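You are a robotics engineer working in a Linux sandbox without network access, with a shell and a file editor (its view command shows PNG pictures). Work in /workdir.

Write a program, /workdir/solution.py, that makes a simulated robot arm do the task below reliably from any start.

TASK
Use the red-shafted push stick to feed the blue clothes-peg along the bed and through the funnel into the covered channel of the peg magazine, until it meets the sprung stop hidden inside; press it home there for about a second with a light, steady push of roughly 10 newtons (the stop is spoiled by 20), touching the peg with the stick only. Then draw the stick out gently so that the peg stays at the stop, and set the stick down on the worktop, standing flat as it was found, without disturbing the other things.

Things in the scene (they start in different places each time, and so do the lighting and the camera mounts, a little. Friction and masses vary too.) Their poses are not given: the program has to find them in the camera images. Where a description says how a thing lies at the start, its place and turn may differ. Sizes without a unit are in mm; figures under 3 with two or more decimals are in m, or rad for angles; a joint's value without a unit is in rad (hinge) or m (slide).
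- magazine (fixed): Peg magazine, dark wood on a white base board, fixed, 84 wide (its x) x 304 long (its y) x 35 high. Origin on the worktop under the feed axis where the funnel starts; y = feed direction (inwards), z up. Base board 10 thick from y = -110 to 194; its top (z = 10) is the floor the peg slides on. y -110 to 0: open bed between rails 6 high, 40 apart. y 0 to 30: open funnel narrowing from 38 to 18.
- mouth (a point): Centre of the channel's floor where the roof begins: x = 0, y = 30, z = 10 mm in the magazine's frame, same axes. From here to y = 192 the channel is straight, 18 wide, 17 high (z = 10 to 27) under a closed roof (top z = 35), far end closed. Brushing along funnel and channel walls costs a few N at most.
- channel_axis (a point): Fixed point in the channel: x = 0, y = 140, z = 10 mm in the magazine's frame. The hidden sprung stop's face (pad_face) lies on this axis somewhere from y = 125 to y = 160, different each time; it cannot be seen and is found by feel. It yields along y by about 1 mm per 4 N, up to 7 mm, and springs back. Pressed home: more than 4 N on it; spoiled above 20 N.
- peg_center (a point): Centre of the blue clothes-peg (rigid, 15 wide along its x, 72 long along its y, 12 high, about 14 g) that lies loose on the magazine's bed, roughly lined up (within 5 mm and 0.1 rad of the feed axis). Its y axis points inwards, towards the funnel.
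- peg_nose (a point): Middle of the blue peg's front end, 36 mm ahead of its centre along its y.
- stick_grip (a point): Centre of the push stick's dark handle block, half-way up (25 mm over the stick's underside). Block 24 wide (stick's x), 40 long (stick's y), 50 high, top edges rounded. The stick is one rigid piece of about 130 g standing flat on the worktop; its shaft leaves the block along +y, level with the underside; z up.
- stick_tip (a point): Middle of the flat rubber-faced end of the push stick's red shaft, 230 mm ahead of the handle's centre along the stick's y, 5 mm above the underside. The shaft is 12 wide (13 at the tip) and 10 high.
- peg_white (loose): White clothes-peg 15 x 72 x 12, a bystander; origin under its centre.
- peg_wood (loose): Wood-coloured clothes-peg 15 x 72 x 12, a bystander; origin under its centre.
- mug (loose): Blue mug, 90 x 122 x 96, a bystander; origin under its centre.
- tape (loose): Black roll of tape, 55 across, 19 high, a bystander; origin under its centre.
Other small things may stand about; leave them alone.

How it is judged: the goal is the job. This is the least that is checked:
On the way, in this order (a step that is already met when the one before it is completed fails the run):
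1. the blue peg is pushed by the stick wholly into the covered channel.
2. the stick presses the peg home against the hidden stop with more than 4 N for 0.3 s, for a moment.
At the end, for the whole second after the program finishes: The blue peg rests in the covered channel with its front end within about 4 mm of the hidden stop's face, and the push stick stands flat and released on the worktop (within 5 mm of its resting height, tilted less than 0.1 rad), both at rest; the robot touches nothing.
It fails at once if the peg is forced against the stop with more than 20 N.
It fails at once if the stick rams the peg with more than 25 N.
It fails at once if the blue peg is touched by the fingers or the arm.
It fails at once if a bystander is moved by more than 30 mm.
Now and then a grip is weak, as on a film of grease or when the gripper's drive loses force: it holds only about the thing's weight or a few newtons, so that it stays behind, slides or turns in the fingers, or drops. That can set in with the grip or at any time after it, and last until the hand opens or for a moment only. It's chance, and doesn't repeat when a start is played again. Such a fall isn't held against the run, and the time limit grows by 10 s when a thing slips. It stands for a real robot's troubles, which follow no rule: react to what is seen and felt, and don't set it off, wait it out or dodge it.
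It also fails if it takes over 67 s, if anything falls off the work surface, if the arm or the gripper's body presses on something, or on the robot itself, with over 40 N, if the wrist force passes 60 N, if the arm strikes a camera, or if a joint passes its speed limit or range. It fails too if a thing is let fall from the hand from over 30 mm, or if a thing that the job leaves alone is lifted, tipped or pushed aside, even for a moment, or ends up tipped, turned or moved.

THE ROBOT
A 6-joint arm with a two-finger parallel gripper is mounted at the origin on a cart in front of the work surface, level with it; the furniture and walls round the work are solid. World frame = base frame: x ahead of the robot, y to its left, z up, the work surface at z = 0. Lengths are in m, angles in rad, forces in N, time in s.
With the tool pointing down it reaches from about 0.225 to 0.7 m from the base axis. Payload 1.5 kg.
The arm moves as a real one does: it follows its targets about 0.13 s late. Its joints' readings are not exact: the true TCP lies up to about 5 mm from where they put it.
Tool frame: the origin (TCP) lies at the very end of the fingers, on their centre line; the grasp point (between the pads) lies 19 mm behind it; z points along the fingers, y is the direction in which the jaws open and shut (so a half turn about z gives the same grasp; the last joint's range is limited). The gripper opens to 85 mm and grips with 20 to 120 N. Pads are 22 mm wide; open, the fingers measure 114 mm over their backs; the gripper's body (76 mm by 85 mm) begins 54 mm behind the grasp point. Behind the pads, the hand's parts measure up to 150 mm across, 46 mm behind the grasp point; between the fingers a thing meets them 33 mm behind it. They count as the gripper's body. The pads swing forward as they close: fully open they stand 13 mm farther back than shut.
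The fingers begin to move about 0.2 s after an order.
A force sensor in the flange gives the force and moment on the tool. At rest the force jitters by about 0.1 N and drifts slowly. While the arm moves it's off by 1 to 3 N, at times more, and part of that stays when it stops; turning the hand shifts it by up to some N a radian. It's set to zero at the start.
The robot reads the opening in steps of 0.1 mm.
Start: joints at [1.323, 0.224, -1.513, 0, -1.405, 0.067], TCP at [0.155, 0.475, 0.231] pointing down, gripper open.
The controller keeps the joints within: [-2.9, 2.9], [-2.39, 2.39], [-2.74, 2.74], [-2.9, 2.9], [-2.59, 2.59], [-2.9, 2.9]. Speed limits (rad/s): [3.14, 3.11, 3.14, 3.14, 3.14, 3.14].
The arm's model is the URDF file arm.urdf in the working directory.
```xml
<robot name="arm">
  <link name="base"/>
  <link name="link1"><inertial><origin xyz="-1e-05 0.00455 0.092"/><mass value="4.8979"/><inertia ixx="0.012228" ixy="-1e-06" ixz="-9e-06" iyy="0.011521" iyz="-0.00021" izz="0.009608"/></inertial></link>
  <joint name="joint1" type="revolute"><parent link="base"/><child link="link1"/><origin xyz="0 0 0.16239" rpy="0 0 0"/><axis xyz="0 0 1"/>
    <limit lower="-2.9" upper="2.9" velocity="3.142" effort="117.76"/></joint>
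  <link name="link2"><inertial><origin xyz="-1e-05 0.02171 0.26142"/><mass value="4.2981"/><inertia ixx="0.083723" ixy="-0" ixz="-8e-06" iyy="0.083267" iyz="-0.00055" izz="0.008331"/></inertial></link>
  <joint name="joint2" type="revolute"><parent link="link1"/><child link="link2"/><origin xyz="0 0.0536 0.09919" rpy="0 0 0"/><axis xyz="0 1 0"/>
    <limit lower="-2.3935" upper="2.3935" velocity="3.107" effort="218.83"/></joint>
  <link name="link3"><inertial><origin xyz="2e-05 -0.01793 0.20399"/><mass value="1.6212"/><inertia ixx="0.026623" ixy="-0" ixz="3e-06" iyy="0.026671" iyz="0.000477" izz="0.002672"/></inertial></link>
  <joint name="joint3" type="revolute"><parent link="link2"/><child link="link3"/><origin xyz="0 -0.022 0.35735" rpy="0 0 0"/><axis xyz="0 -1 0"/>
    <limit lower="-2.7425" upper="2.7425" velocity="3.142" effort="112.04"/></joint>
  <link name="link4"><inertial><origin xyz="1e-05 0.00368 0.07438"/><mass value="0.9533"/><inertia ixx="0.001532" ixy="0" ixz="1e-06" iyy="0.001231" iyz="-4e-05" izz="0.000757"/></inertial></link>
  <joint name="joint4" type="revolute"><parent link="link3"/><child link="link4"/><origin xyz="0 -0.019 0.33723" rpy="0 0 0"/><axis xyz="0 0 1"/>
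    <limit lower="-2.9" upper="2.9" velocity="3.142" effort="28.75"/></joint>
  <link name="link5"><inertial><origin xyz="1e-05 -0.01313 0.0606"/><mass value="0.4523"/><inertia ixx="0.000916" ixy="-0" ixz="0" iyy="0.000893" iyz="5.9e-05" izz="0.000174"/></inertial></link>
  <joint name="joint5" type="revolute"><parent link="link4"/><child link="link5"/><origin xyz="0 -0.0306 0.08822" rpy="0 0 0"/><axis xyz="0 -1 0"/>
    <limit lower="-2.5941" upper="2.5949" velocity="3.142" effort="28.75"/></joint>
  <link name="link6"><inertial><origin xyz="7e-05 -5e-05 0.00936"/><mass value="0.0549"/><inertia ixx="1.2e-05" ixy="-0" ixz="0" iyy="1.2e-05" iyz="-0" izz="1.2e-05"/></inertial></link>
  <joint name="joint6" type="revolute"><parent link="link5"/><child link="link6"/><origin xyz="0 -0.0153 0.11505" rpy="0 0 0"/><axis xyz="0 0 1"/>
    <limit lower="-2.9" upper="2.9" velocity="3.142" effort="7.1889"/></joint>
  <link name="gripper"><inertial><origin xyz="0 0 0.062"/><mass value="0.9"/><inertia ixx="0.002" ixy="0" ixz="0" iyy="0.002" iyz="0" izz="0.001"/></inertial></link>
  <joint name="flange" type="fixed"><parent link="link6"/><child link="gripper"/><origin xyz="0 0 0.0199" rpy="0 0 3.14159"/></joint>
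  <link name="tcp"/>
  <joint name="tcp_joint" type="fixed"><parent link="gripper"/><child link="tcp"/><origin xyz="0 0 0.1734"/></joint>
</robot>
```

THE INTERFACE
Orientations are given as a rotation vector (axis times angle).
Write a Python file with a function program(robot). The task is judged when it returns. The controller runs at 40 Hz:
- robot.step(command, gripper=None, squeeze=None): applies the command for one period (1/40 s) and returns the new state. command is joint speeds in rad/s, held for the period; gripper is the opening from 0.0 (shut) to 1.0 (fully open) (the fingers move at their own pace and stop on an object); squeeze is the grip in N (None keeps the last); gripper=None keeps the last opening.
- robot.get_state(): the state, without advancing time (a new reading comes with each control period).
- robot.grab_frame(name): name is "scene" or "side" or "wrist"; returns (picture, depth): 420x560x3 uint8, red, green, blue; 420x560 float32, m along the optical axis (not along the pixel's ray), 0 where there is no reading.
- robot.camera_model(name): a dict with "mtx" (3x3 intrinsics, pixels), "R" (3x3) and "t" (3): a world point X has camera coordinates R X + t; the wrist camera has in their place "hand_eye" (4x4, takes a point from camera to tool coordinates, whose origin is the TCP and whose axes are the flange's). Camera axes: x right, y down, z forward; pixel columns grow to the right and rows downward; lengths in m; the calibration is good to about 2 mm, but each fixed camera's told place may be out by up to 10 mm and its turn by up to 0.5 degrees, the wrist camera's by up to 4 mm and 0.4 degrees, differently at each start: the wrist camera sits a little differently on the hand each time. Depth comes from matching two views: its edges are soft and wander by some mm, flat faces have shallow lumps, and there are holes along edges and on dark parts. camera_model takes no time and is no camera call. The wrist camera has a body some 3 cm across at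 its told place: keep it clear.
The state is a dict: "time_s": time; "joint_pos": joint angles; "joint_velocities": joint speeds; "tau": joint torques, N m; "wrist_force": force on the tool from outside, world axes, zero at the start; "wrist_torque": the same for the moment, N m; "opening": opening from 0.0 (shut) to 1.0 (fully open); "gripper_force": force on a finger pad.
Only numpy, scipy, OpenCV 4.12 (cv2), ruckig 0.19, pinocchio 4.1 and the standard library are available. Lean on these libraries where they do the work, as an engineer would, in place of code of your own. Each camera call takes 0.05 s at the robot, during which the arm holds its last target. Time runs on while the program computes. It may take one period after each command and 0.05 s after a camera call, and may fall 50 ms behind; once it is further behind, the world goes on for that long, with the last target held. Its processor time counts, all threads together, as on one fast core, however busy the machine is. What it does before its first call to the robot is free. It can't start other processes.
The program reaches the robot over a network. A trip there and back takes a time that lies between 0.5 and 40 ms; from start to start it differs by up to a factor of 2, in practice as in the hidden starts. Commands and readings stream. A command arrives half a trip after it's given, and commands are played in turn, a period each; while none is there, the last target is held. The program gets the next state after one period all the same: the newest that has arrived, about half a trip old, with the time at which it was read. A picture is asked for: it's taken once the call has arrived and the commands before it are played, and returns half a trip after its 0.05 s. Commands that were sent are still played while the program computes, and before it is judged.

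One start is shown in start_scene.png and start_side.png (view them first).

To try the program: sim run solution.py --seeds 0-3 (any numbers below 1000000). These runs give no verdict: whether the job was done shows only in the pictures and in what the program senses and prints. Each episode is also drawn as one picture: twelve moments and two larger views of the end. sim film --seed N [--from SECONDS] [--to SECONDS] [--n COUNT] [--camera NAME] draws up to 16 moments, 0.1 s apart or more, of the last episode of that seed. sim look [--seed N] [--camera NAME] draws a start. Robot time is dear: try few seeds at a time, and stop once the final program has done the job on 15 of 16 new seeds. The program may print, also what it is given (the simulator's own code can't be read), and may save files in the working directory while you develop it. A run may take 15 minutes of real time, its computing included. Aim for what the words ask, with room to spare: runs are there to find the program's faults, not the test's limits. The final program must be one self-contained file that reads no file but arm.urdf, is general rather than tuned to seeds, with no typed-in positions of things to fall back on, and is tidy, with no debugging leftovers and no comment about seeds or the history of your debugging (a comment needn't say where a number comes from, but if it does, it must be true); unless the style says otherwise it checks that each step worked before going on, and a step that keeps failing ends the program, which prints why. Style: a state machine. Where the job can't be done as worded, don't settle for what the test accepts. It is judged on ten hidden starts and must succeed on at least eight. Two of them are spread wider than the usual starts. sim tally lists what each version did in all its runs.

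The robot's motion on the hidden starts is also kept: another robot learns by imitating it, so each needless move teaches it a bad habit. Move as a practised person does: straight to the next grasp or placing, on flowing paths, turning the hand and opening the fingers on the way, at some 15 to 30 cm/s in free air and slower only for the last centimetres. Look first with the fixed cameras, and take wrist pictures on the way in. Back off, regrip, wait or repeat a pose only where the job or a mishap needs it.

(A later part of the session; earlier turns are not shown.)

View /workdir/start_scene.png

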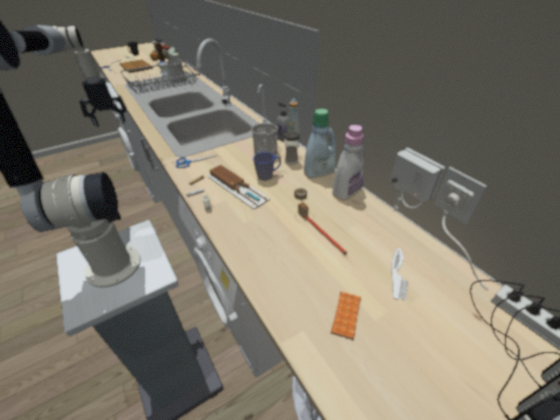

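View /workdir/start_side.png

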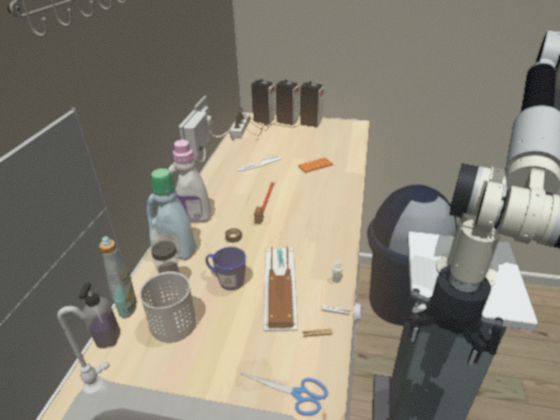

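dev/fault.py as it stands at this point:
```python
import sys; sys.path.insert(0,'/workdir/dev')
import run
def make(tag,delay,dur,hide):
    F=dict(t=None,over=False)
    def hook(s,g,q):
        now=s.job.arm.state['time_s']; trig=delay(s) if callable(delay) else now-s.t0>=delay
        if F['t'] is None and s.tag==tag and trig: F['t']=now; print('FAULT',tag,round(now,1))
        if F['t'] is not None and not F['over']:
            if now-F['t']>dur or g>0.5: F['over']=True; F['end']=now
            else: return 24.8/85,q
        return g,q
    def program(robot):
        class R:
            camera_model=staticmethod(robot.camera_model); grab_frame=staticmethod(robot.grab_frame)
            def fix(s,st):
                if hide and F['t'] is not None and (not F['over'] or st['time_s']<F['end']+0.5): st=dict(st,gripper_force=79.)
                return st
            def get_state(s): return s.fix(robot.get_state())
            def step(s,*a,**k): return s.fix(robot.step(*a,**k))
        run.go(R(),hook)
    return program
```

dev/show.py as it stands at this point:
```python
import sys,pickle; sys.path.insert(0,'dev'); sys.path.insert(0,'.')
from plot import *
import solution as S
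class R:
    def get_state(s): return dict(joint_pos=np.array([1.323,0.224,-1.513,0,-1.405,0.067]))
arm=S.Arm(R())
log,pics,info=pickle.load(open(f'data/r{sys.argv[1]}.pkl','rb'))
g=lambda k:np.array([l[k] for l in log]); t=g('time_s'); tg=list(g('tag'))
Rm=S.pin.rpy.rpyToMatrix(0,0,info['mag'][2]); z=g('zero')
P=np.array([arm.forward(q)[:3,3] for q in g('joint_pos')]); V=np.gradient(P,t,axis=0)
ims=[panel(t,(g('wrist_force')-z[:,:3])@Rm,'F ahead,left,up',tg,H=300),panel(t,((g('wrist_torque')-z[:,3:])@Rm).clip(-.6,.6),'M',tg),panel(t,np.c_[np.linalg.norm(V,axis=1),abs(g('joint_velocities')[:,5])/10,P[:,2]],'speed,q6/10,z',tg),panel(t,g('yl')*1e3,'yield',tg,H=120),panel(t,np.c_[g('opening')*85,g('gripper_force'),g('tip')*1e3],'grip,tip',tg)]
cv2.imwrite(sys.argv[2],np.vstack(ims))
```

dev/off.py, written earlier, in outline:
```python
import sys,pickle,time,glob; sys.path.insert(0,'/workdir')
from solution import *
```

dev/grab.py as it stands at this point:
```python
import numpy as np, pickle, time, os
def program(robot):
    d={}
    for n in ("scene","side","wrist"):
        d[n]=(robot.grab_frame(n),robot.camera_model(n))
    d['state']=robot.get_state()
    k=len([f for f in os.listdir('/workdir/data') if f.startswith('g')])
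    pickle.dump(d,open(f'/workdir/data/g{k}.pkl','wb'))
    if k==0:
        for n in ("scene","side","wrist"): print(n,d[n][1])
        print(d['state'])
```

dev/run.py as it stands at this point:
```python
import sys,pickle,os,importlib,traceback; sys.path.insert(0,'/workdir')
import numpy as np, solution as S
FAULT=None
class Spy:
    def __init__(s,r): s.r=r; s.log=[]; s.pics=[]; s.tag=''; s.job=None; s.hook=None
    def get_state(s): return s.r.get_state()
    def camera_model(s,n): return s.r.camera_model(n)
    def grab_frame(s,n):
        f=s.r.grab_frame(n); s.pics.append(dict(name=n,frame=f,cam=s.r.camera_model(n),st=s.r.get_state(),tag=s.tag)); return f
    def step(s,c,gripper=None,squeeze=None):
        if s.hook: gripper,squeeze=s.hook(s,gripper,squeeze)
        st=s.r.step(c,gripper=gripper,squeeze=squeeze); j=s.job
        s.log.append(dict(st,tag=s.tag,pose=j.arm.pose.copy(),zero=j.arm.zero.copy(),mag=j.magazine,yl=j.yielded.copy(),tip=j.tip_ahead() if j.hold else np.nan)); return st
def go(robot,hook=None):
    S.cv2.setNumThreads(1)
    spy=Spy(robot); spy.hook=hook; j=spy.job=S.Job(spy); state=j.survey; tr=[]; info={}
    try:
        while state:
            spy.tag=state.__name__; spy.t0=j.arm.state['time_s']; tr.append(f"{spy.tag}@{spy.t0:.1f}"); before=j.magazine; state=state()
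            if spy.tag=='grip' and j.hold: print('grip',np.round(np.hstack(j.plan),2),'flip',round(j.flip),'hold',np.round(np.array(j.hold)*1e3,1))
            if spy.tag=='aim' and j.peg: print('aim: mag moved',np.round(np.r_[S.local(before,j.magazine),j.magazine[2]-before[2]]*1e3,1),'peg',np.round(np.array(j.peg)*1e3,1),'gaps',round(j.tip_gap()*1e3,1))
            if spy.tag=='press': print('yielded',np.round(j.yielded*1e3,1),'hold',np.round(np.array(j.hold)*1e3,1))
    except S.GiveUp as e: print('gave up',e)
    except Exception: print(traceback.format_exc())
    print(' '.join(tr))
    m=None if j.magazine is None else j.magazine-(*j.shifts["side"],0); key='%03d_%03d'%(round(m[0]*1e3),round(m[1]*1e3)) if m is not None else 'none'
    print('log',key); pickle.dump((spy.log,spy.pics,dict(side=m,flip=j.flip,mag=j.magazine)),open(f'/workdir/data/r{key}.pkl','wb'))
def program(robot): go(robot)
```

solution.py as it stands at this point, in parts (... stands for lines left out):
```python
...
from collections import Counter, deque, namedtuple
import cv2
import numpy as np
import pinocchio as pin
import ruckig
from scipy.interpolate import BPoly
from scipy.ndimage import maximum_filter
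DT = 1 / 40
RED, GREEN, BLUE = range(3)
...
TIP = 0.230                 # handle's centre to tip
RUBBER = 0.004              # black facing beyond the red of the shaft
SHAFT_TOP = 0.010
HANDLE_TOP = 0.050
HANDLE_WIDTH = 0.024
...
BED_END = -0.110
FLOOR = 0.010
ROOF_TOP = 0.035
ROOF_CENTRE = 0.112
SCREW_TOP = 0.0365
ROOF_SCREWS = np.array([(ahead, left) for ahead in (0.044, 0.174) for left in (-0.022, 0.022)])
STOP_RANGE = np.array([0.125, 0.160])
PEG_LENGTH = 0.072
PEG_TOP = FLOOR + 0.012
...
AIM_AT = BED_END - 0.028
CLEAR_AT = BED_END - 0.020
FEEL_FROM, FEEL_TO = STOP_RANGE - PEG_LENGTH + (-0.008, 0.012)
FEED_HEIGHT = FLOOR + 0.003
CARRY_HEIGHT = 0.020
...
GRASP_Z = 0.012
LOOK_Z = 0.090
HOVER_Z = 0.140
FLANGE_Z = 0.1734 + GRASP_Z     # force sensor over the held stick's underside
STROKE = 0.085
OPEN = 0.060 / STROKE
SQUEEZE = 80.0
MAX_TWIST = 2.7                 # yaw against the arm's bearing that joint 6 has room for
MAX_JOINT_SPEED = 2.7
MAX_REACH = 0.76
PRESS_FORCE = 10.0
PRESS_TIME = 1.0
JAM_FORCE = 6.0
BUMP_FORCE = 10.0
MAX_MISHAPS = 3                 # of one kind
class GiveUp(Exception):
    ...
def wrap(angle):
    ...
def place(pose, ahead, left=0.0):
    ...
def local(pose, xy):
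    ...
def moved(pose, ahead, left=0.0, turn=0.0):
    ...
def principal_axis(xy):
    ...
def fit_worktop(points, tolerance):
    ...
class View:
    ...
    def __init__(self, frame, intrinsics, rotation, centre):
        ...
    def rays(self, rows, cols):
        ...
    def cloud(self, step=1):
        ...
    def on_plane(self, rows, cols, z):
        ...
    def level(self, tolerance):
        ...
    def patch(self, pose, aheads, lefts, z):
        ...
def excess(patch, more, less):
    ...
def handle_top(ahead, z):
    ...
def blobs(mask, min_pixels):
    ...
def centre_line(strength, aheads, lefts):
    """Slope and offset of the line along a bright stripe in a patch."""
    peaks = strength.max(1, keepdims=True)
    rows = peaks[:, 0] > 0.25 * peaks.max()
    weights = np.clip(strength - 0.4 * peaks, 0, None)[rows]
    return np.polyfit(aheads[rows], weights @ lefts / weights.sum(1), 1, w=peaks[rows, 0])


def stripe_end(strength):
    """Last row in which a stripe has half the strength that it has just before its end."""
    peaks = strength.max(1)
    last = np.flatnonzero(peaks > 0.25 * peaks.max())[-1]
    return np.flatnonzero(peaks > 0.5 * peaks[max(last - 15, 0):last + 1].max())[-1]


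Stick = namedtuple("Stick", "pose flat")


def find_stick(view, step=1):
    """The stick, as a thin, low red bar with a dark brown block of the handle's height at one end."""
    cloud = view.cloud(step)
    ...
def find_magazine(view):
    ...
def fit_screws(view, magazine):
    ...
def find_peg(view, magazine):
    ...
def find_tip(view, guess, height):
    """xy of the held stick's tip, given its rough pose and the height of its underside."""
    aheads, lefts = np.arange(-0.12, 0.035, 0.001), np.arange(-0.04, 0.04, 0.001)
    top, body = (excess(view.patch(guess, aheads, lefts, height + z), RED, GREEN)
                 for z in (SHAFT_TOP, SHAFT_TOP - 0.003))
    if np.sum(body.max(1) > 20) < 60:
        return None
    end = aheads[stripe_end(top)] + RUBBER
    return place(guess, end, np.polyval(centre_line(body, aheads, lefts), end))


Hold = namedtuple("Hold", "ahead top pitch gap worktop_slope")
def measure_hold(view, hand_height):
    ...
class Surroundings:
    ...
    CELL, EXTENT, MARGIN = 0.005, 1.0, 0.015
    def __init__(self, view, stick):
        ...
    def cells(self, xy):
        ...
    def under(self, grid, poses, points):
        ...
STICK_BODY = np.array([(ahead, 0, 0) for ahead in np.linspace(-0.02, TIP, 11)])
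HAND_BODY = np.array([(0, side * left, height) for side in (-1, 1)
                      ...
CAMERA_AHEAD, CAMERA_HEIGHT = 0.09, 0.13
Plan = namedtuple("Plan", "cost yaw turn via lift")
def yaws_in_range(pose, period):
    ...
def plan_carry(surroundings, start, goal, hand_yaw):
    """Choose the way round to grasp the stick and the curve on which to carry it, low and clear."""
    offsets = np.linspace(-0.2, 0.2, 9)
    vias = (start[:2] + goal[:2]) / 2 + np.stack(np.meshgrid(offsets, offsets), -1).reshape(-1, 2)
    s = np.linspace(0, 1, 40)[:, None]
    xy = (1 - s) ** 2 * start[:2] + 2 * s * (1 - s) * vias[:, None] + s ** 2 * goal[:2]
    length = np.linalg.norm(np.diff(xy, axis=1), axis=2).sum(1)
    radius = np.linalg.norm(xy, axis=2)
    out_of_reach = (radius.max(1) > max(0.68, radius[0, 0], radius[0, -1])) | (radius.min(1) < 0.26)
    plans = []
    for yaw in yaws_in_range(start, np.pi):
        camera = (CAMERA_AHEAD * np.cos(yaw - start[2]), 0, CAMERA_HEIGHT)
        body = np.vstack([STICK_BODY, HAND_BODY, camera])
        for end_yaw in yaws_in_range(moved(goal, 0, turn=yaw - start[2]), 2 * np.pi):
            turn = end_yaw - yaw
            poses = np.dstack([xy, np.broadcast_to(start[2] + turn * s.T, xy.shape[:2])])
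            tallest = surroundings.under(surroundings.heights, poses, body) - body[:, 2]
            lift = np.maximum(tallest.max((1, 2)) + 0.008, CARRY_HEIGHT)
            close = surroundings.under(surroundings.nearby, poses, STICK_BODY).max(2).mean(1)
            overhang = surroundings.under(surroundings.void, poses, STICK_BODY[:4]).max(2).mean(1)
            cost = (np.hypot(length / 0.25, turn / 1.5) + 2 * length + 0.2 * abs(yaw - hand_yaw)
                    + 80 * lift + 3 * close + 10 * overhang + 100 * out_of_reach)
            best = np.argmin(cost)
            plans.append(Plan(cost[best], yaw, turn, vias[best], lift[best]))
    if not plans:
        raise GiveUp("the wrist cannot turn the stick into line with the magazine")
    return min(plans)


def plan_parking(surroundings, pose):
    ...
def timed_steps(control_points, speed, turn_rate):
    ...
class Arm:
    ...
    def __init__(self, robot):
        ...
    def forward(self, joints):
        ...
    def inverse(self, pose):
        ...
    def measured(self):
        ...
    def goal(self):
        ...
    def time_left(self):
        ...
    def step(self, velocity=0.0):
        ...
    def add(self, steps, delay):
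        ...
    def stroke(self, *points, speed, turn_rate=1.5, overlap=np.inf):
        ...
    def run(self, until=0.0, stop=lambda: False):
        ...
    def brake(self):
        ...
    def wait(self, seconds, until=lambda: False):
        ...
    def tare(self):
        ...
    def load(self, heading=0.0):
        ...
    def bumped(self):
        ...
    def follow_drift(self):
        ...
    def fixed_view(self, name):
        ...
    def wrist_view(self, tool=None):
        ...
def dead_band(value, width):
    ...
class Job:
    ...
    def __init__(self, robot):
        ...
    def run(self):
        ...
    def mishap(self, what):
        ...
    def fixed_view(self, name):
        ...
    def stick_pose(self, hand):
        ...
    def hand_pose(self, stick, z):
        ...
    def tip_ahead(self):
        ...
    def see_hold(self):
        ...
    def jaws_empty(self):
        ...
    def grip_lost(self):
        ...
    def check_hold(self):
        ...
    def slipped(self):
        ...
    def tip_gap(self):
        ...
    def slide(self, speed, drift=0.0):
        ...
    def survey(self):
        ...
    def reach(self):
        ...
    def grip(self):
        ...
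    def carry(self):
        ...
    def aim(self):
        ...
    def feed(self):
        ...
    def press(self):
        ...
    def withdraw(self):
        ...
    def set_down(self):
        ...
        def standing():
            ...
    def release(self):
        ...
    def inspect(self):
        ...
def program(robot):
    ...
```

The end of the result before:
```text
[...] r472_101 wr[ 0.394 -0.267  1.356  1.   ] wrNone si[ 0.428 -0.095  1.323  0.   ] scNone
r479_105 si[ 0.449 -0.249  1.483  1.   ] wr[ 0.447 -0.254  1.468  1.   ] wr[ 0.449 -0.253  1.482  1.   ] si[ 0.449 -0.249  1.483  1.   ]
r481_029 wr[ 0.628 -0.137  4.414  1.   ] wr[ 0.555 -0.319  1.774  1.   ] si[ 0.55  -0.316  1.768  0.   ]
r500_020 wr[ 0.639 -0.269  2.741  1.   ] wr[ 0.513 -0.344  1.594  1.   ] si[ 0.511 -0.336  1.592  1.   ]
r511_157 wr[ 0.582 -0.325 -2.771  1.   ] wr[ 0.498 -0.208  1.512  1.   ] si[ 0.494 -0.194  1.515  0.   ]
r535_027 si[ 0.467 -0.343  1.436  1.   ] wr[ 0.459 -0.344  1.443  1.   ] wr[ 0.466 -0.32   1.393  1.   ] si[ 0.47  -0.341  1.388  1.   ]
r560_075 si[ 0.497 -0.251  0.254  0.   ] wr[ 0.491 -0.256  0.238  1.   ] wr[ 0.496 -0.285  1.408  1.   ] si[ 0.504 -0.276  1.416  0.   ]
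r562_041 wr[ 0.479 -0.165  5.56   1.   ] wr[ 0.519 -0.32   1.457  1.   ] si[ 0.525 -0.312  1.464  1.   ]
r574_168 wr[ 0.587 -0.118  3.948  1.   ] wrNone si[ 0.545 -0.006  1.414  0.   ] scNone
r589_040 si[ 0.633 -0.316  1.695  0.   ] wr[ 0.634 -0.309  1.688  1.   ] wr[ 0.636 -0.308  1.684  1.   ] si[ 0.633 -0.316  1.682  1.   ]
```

```bash
cd /workdir; mk(){ printf "import sys; sys.path.insert(0,'/workdir/dev')\nimport fault\n_p=fault.make($2)\ndef program(robot): _p(robot)\n" > dev/f$1.py; }; mk 7 "'feed',1.4,99,True"
for p in "5 10" "6 0" "7 6"; do set -- $p; sim run dev/f$1.py --seeds $2 | grep -v -e '^1 run' -e 'grip \['; done
```

```text
seed 10: ran (26.48 s, 0.07 s of it while the program computed)
  peaks (forces smoothed over 0.04 s; joint_speed as a share of its limit): {'wrist_N': 11.73, 'joint_speed': 0.45}
  printed:
    aim: mag moved [ 5.  -2.9  0. ] peg [-83.    1.3] gaps 20.3
    14.8 s: pressed with 9.9 N, the peg's nose at 133 mm
    yielded [0.3 0. ] hold [-2.9 37.3 23.3 14.   1.1]
    FAULT withdraw 15.8
    17.1 s: the stick slipped in the fingers
    18.6 s: the stick does not stand flat on the worktop
    25.2 s: done
    survey@0.0 reach@0.1 grip@4.2 carry@4.8 aim@7.4 feed@7.7 press@12.3 withdraw@15.8 release@17.2 inspect@18.4 reach@18.6 grip@20.2 withdraw@20.8 set_down@22.5 release@23.8 inspect@25.0
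    log 574_168
seed 10 drawn, picture: /workdir/pics/film_35_10.png
seed 0: ran (41.5 s, 0.14 s of it while the program computed)
  peaks (forces smoothed over 0.04 s; joint_speed as a share of its limit): {'wrist_N': 13.9, 'joint_speed': 0.28}
  printed:
    aim: mag moved [6.  0.3 0. ] peg [-82.    1.4] gaps 20.9
    FAULT feed 11.2
    11.4 s: the stick slipped in the fingers
    aim: mag moved [ 2.  -0.9  0. ] peg [0. 0.] gaps 19.3
    34.5 s: pressed with 9.7 N, the peg's nose at 161 mm
    yielded [0.1 0. ] hold [  1.7  39.7 -26.6  13.6   3.1]
    40.1 s: done
    survey@0.0 reach@0.1 grip@4.9 carry@5.5 aim@7.0 feed@7.4 withdraw@11.4 set_down@12.9 release@14.9 inspect@16.1 reach@16.3 grip@18.0 withdraw@18.5 set_down@20.0 release@20.6 inspect@21.8 reach@21.9 grip@22.9 carry@23.4 aim@24.5 feed@24.8 press@29.4 withdraw@35.4 set_down@37.5 release@38.8 inspect@40.0
    log 472_101
seed 0 drawn, picture: /workdir/pics/film_36_0.png
seed 6: ran (39.74 s, 0.13 s of it while the program computed)
  peaks (forces smoothed over 0.04 s; joint_speed as a share of its limit): {'wrist_N': 13.65, 'joint_speed': 0.45}
  printed:
    aim: mag moved [ 2.  -7.9  0. ] peg [-94.  -2.] gaps 19.6
    FAULT feed 9.5
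    12.8 s: the stick slipped in the fingers
    yielded [0. 0.] hold [-3.1 42.8 29.8 20.3  1.4]
    aim: mag moved [-2.  -1.2  0. ] peg [-62.   -1.6] gaps 18.3
    32.7 s: pressed with 9.9 N, the peg's nose at 149 mm
    yielded [0.9 0.4] hold [-0.6 42.2 28.5 13.8  5.6]
    38.4 s: done
    survey@0.0 reach@0.1 grip@4.8 carry@5.4 aim@7.7 feed@8.1 press@12.7 withdraw@12.8 set_down@14.4 release@14.5 inspect@15.6 reach@15.8 grip@17.2 withdraw@17.8 set_down@18.6 release@19.8 inspect@20.9 reach@21.1 grip@22.1 carry@22.6 aim@23.7 feed@24.1 press@28.5 withdraw@33.6 set_down@35.6 release@37.0 inspect@38.2
    log 511_157
seed 6 drawn, picture: /workdir/pics/film_37_6.png
```

```bash
cd /workdir; python dev/show.py 472_101 m0.png 2>/dev/null; python dev/show.py 511_157 m1.png 2>/dev/null
```

View /workdir/m0.png

View /workdir/pics/film_37_6.png

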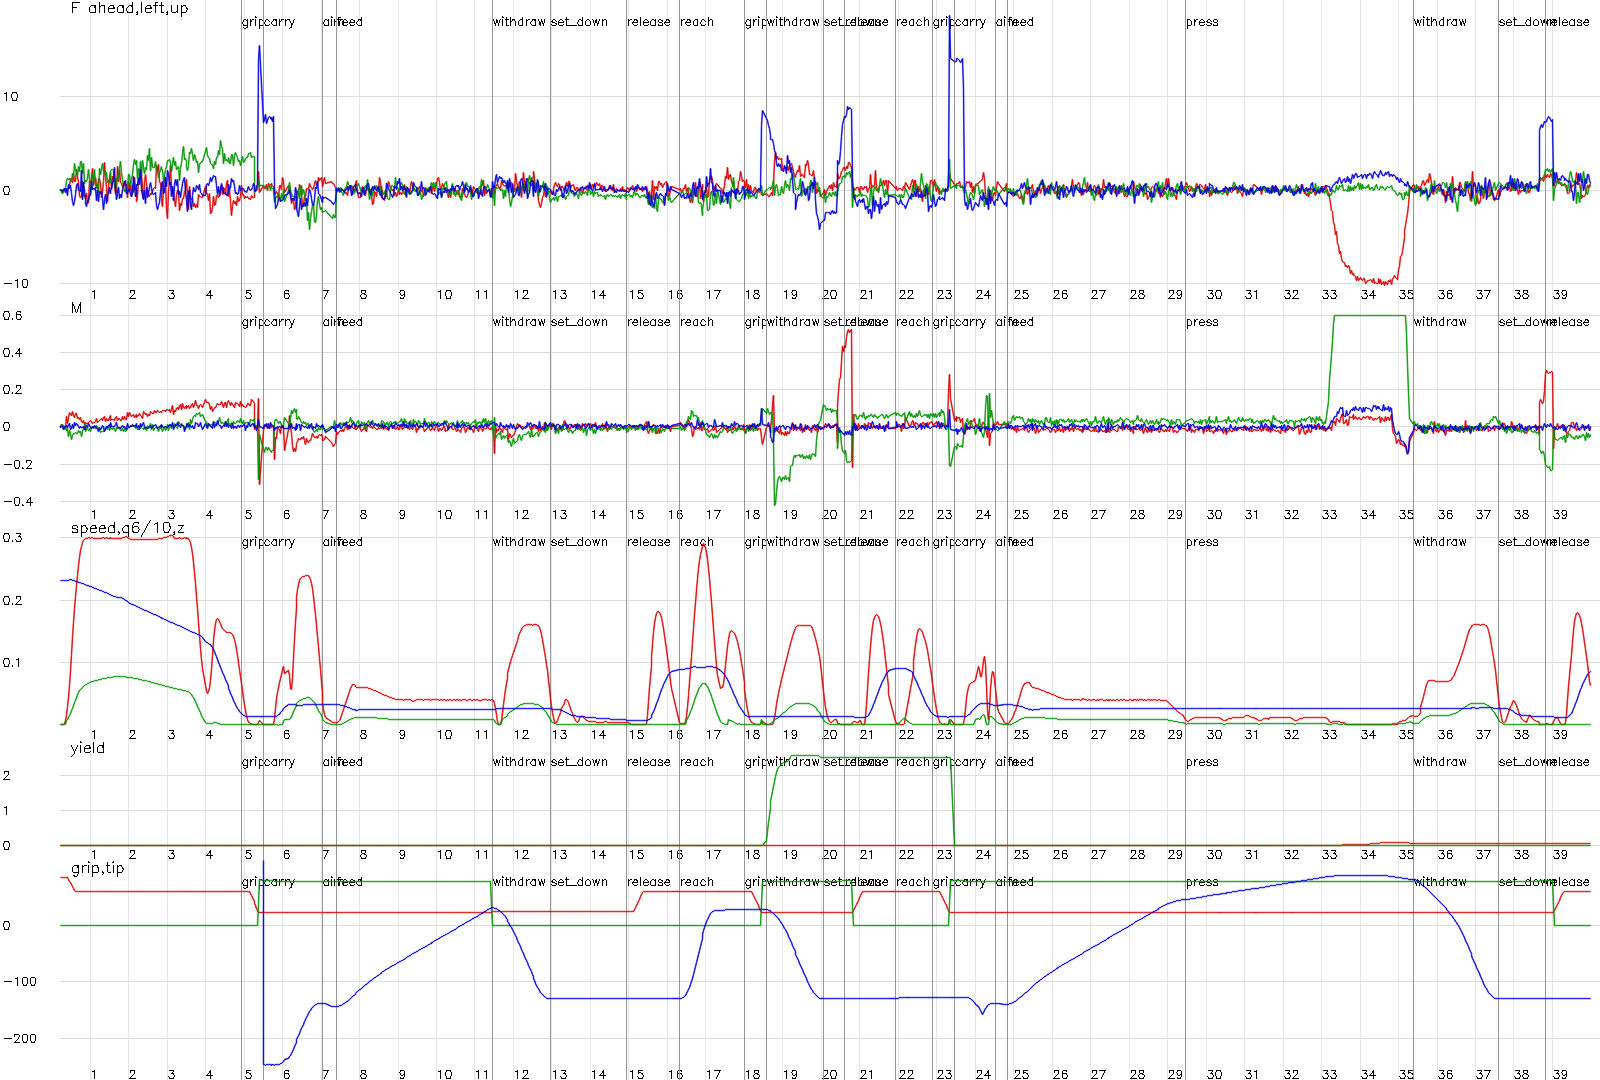

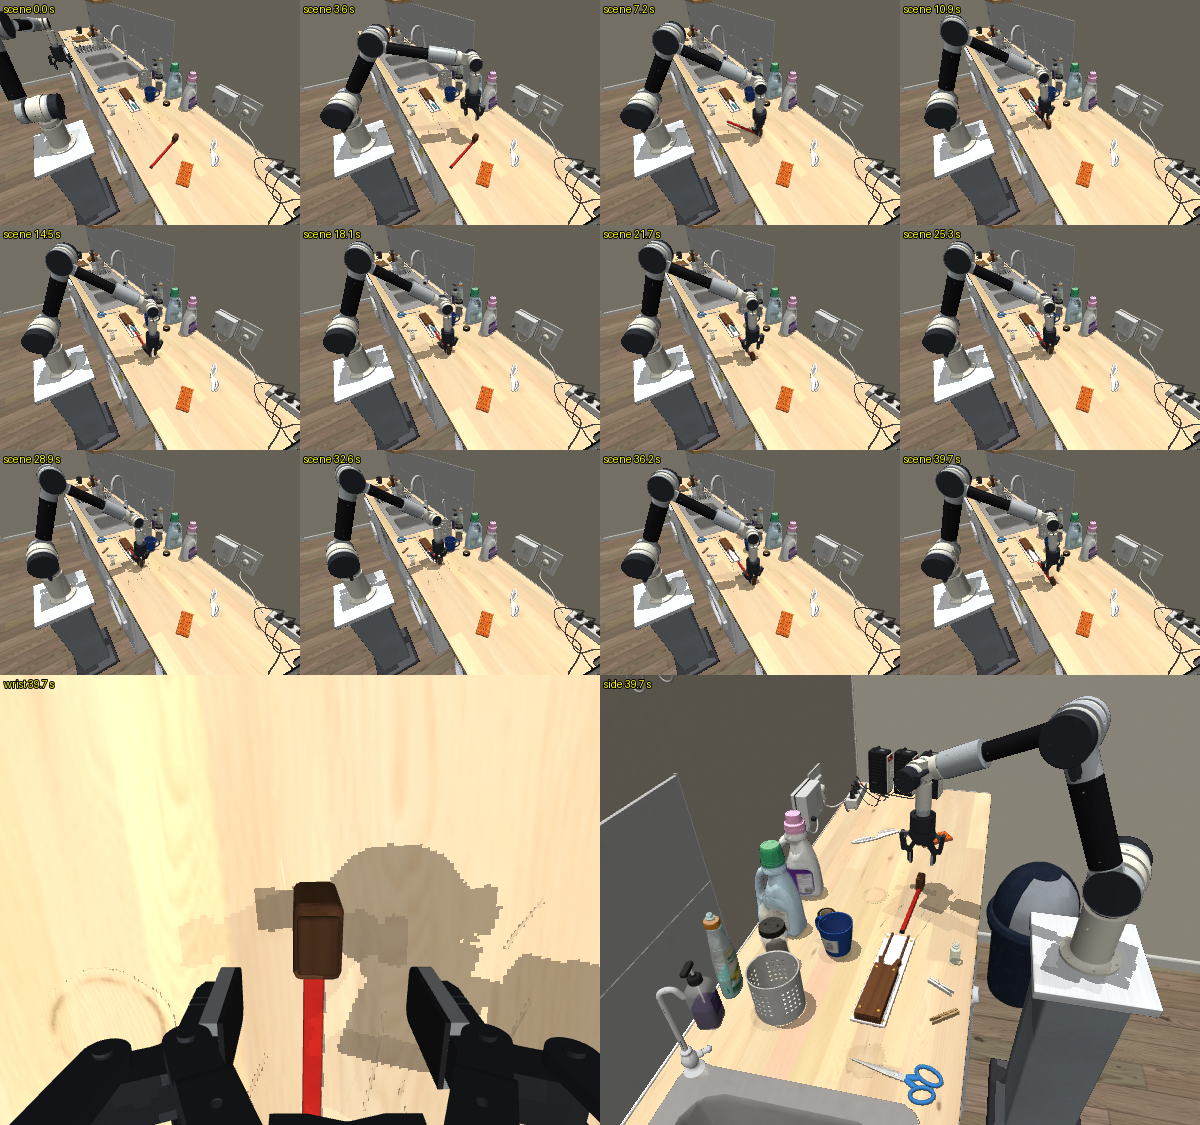

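```bash
cd /workdir; python - <<'E'
s=open('solution.py').read()
def rep(a,b):
    global s
    assert s.count(a)==1,a
    s=s.replace(a,b)
def between(a,b): 
    i=s.index(a); return s[i:s.index(b,i)]
rep(between("def stripe_end","Stick = "),'''def stripe_end(strength):
    """The row in which a stripe fades out; a shadow across it is too weak to count as its end."""
    peaks = strength.max(1)
    last = np.flatnonzero(peaks > 0.2 * peaks.max())[-1]
    return np.flatnonzero(peaks > 0.35 * peaks[max(last - 15, 0):last + 1].max())[-1]


''')
rep('''    end = aheads[stripe_end(top)] + RUBBER
    return place(guess, end, np.polyval(centre_line(body, aheads, lefts), end))
''','''    line = centre_line(body, aheads, lefts)
    on_shaft = np.abs(lefts - np.polyval(line, aheads)[:, None]) < 0.006
    end = aheads[stripe_end(top * on_shaft)] + RUBBER
    return place(guess, end, np.polyval(line, end))
''')
rep('''    offsets = np.linspace(-0.2, 0.2, 9)
''','''    extent = np.linalg.norm(goal[:2] - start[:2]) + TIP * abs(wrap(goal[2] - start[2]))
    offsets = np.linspace(-1, 1, 9) * min(0.2, extent / 2)
''')
rep('''    radius = np.linalg.norm(xy, axis=2)
''','''    radius, bearing = np.linalg.norm(xy, axis=2), np.arctan2(xy[..., 1], xy[..., 0])
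''')
rep('''            cost = (np.hypot''','''            overturned = np.abs(yaw + turn * s.T - bearing).max(1) > MAX_TWIST + 0.03
            cost = (np.hypot''')
rep("10 * overhang + 100 * out_of_reach)","10 * overhang + 100 * (out_of_reach | overturned))")
open('solution.py','w').write(s)
E
sim run dev/grab.py --seeds 100-123 | tail -1
cat > dev/t7.py <<'E'
from off import *
tiles=[]
for k in range(12,36):
    d=pickle.load(open(f'data/g{k}.pkl','rb')); sc,sd=[fv(*d[n]) for n in('scene','side')]
    r=find_magazine(sd); m=fit_screws(sd,r); m2=find_magazine(sc); s=find_stick(sc); s2=find_stick(sd)
    sh=(place(m2,ROOF_CENTRE)-place(m,ROOF_CENTRE))/2; peg=find_peg(sd,m)
    pk=sd.patch(m,np.arange(.01,-.114,-.001),np.linspace(-.02,.02,41),.019); con=np.sort((excess(pk,1,0)/pk[...,1]).max(1))[-10]
    sc.centre[:2]-=sh; m[:2]+=sh; s=find_stick(sc); su=Surroundings(sc,s.pose); goal=moved(m,AIM_AT-TIP); p=plan_carry(su,s.pose,goal,1.256); pk=plan_parking(su,moved(m,CLEAR_AT-TIP))
    print(k,np.round(m,3),'shift',np.round(sh*1e3),'peg',np.round(np.array(peg)*1e3),round(con,2),'stick',np.round(s.pose,2),s2 is not None,'plan',np.round([p.cost,p.yaw,p.turn,p.lift],3),'park',round(local(m,pk)[1],3))
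    im=np.dstack([255-np.clip(su.heights*4000,0,255)]*3).astype('u1'); im[su.void>0]=(255,200,200); im=cv2.resize(im[220:390,70:280],None,fx=1.5,fy=1.5)
    px=lambda xy:(int(((xy[1]+1)/.005-70)*1.5),int(((xy[0]+1)/.005-220)*1.5))
    for t in np.linspace(0,1,12):
        q=np.r_[(1-t)**2*s.pose[:2]+2*t*(1-t)*p.via+t*t*goal[:2],s.pose[2]+t*p.turn]; cv2.line(im,px(q),px(place(q,TIP)),(0,0,255) if t==0 else (0,160,0)); cv2.circle(im,px(q),2,(255,0,0),-1)
    cv2.putText(im,str(k),(3,15),0,.5,(0,0,255)); tiles.append(im)
cv2.imwrite('m0.png',np.vstack([np.hstack(tiles[i:i+6]) for i in range(0,24,6)]))
E
python dev/t7.py
```

View /workdir/m0.png

```text
24 run
12 [0.477 0.143 1.481] shift [-7. -8.] peg [-95.  -4.] 0.39 stick [ 0.48 -0.26  4.75] True plan [ 3.966  1.606 -3.267  0.02 ] park -0.0
13 [0.583 0.069 1.614] shift [-2.  5.] peg [-94.  -5.] 0.57 stick [ 0.5  -0.25  4.52] True plan [ 4.013  1.375 -2.903  0.02 ] park -0.0
14 [0.54  0.036 1.374] shift [-1. -6.] peg [-95.  -1.] 0.62 stick [ 0.64 -0.2   4.32] True plan [ 4.271  1.183 -2.95   0.02 ] park -0.0
15 [ 0.418 -0.017  1.729] shift [ -3. -11.] peg [-92.  -4.] 0.48 stick [ 0.43 -0.3   5.89] True plan [ 3.59  -0.398  2.127  0.02 ] park 0.0
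16 [0.427 0.007 1.404] shift [ 0. -4.] peg [-87.  -1.] 0.56 stick [ 0.61 -0.34  1.69] True plan [ 3.171  1.692 -0.288  0.02 ] park -0.0
17 [0.418 0.048 1.571] shift [-3. -3.] peg [-94.  -2.] 0.51 stick [ 0.52 -0.43  1.61] True plan [ 2.569  1.608 -0.037  0.02 ] park -0.0
18 [0.431 0.009 1.681] shift [ -0. -10.] peg [-87.   4.] 0.52 stick [ 0.36 -0.35  6.22] True plan [ 3.349 -0.065  1.746  0.02 ] park 0.0
19 [0.523 0.156 1.559] shift [-4. -8.] peg [-98.   5.] 0.63 stick [ 0.56 -0.39  0.87] True plan [2.914 0.871 0.689 0.02 ] park -0.0
20 [0.432 0.044 1.504] shift [-5. -4.] peg [-89.   0.] 0.57 stick [ 0.38 -0.29  5.6 ] True plan [ 3.549 -0.682  2.186  0.02 ] park 0.0
21 [0.443 0.015 1.494] shift [ 1. -2.] peg [-82.  -0.] 0.55 stick [ 0.43 -0.45  0.66] True plan [2.581 0.657 0.837 0.02 ] park 0.0
22 [0.48  0.147 1.57 ] shift [-4. -7.] peg [-92.   4.] 0.61 stick [ 0.68 -0.18  4.26] True plan [ 4.022  1.122 -2.693  0.02 ] park -0.0
23 [ 0.519 -0.009  1.641] shift [-5. -4.] peg [-94.   1.] 0.52 stick [ 0.53 -0.18  4.9 ] True plan [ 4.611  1.754 -3.254  0.02 ] park 0.0
24 [0.537 0.089 1.355] shift [ 1. -2.] peg [-87.  -0.] 0.61 stick [ 0.44 -0.28  0.24] True plan [2.791 0.239 1.116 0.02 ] park 0.0
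25 [0.559 0.182 1.628] shift [-15.  -6.] peg [-87.   3.] 0.59 stick [ 0.54 -0.3   3.96] True plan [ 3.55   0.823 -2.337  0.02 ] park -0.0
26 [0.419 0.072 1.666] shift [-5.  0.] peg [-96.   1.] 0.52 stick [ 0.44 -0.26  0.07] True plan [2.994 0.07  1.596 0.02 ] park 0.0
27 [0.483 0.141 1.71 ] shift [-2. -7.] peg [-92.   4.] 0.41 stick [ 0.65 -0.22 -3.1 ] True plan [ 3.177  0.043 -1.474  0.02 ] park 0.0
28 [0.441 0.071 1.767] shift [-2. -3.] peg [-93.   3.] 0.5 stick [ 0.68 -0.21  4.22] True plan [ 3.872  1.082 -2.456  0.02 ] park 0.0
29 [0.471 0.12  1.503] shift [-5. -9.] peg [-91.   3.] 0.43 stick [ 0.46 -0.14  5.05] True plan [ 4.189 -1.234  2.737  0.02 ] park 0.0
30 [0.547 0.119 1.441] shift [-10.  -1.] peg [-87.  -1.] 0.61 stick [ 0.37 -0.43  0.61] True plan [3.248 0.605 0.836 0.02 ] park -0.0
31 [0.551 0.075 1.412] shift [-3. -9.] peg [-84.  -3.] 0.6 stick [ 0.37 -0.34  5.99] True plan [ 3.418 -0.296  1.708  0.02 ] park 0.0
32 [ 0.463 -0.013  1.649] shift [-4. -8.] peg [-89.  -3.] 0.53 stick [ 0.61 -0.36  1.11] True plan [2.478 1.115 0.534 0.02 ] park 0.0
33 [0.448 0.091 1.612] shift [-2. -4.] peg [-98.   2.] 0.56 stick [ 0.4  -0.23  0.3 ] True plan [2.932 0.305 1.307 0.02 ] park 0.0
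34 [ 0.487 -0.048  1.439] shift [-3.  1.] peg [-85.  -4.] 0.58 stick [ 0.58 -0.39  2.42] True plan [ 3.5   -0.722 -0.981  0.02 ] park -0.0
35 [ 0.513 -0.05   1.431] shift [-3. -3.] peg [-87.  -0.] 0.62 stick [ 0.66 -0.27  3.99] True plan [ 4.146  0.848 -2.558  0.02 ] park 0.0
```

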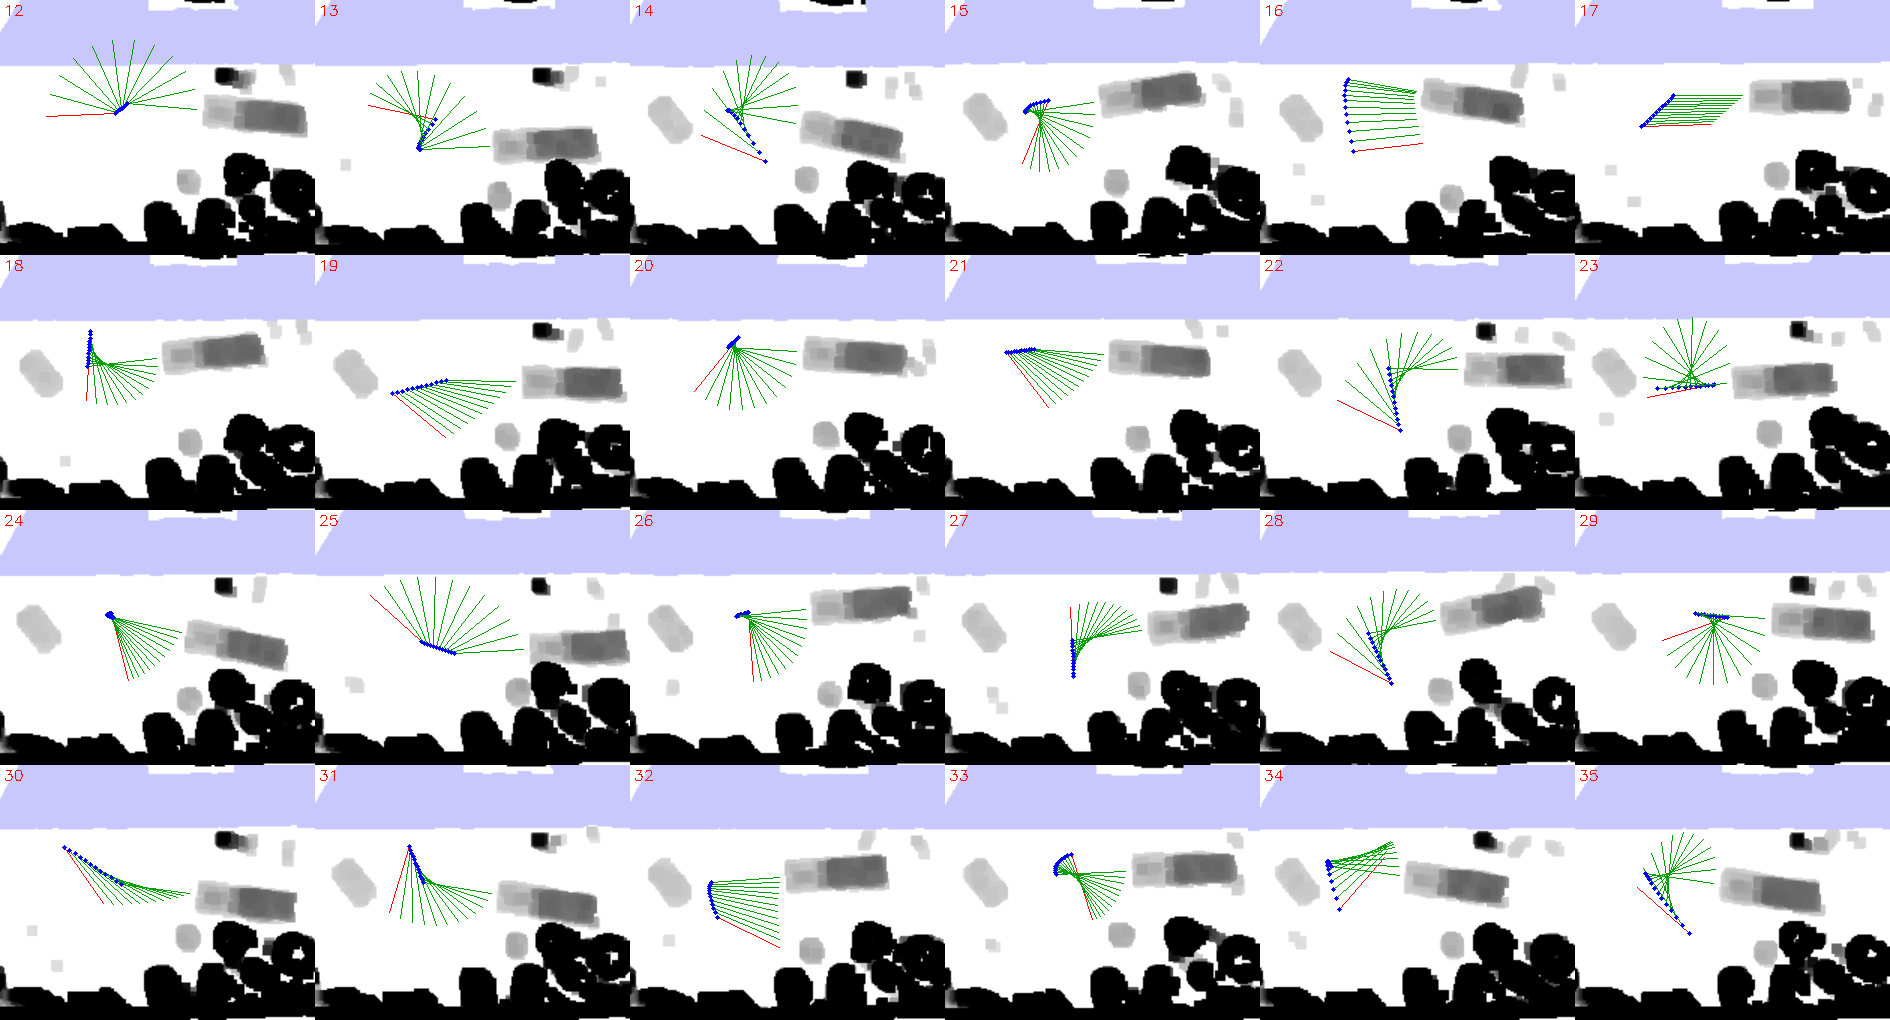

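```bash
cd /workdir; sed -i 's/+ 2 \* length + 0.2/+ 4 * length + 0.2/' solution.py
sed -i 's/^def program(robot): go(robot)/    return j,spy\ndef program(robot): go(robot)/' dev/run.py
cat > dev/peek.py <<'E'
import sys; sys.path.insert(0,'/workdir/dev')
import run,numpy as np,pickle
S=run.S; pin=S.pin
def program(robot):
    j,spy=run.go(robot); a=j.arm; m=j.magazine
    L=[l for l in spy.log if l['tag']=='press']; u=np.array([np.cos(m[2]),np.sin(m[2])])
    F=np.array([-(l['wrist_force']-l['zero'][:3])[:2]@u for l in L]); y=np.array([S.local(m,(lambda T:T[:2,3]-.23*T[:2,0])(a.forward(l['joint_pos'])))[0] for l in L])
    k=np.arange(np.argmax(F>1.5),np.argmax(F>9)); c=np.polyfit(F[k],y[k],1); print('tip at first touch',round(c[1]*1e3,1),'N/mm',round(1e-3/c[0],1),'peak',F.max().round(1),'time>8N',(F>8).sum()/40)
    a.stroke([*S.place(m,-0.17),0.075,a.pose[3]],speed=.2); a.run()
    q=a.joints.copy(); T0=a.forward(q); ax=np.array([u[1],-u[0],0])
    for i in range(1,61):
        x=i/60; R=pin.exp3(ax*0.56*x*x*(3-2*x))@T0[:3,:3]; n=q.copy()
        for _ in range(3):
            T=a.forward(n); n+=np.linalg.solve(pin.computeFrameJacobian(a.model,a.data,n,a.tcp,pin.LOCAL_WORLD_ALIGNED),np.r_[T0[:3,3]-T[:3,3],pin.log3(R@T[:3,:3].T)])
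        robot.step((n-q)*40); q=n
    for i in range(16): robot.step(np.zeros(6))
    v=a.wrist_view().level(.0015); C=v.cloud(); ah,lf=S.local(m,C); r,g,b=np.moveaxis(v.rgb,-1,0)
    blue=(g>1.3*r)&(abs(lf)<.015)&(ah>0)&(ah<.15); face=(abs(lf)>.015)&(abs(lf)<.027)&(abs(ah-.03)<.012)&(abs(C[...,2]-.030)<.003)
    print('peg px',blue.sum(),'rear',np.quantile(ah[blue],(.25,.5,.75))*1e3 if blue.any() else None,'roof face',np.median(ah[face])*1e3)
    S.cv2.imwrite('/workdir/peek.png',S.cv2.resize(v.rgb[240:,190:410,::-1].clip(0,255).astype('u1'),None,fx=4,fy=4))
E
sim run dev/peek.py --seeds 10
```

View /workdir/peek.png

```text
seed 10: ran (29.77 s, 0.11 s of it while the program computed)
  peaks (forces smoothed over 0.04 s; joint_speed as a share of its limit): {'wrist_N': 11.36, 'joint_speed': 0.45}
  printed:
    grip [ 4.02  0.8  -2.53  0.5  -0.21  0.02] flip 3 hold [-2.8 37.3 16.3 -0.2 -2.3]
    5.8 s: the stick slipped in the fingers
    grip [ 3.5   0.4  -2.13  0.54 -0.22  0.02] flip 3 hold [-1.2 37.2 17.1 -0.1 -5. ]
    aim: mag moved [ 3.  -3.1  0. ] peg [-86.    1.1] gaps 19.6
    19.6 s: pressed with 9.9 N, the peg's nose at 134 mm
    yielded [0.6 0.5] hold [-1.5 37.2 25.6 14.8  3.9]
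    25.0 s: done
    survey@0.0 reach@0.1 grip@4.2 carry@4.7 set_down@5.8 release@6.9 inspect@8.0 reach@8.1 grip@9.1 carry@9.7 aim@12.0 feed@12.3 press@16.9 withdraw@20.5 set_down@22.3 release@23.7 inspect@24.9
    log 574_168
    tip at first touch 57.0 N/mm 3.7 peak 10.0 time>8N 1.45
    peg px 79 rear [57.69036589 58.84985927 60.24793351] roof face 30.853829803580002
seed 10 drawn, picture: /workdir/pics/film_62_10.png
1 run
```

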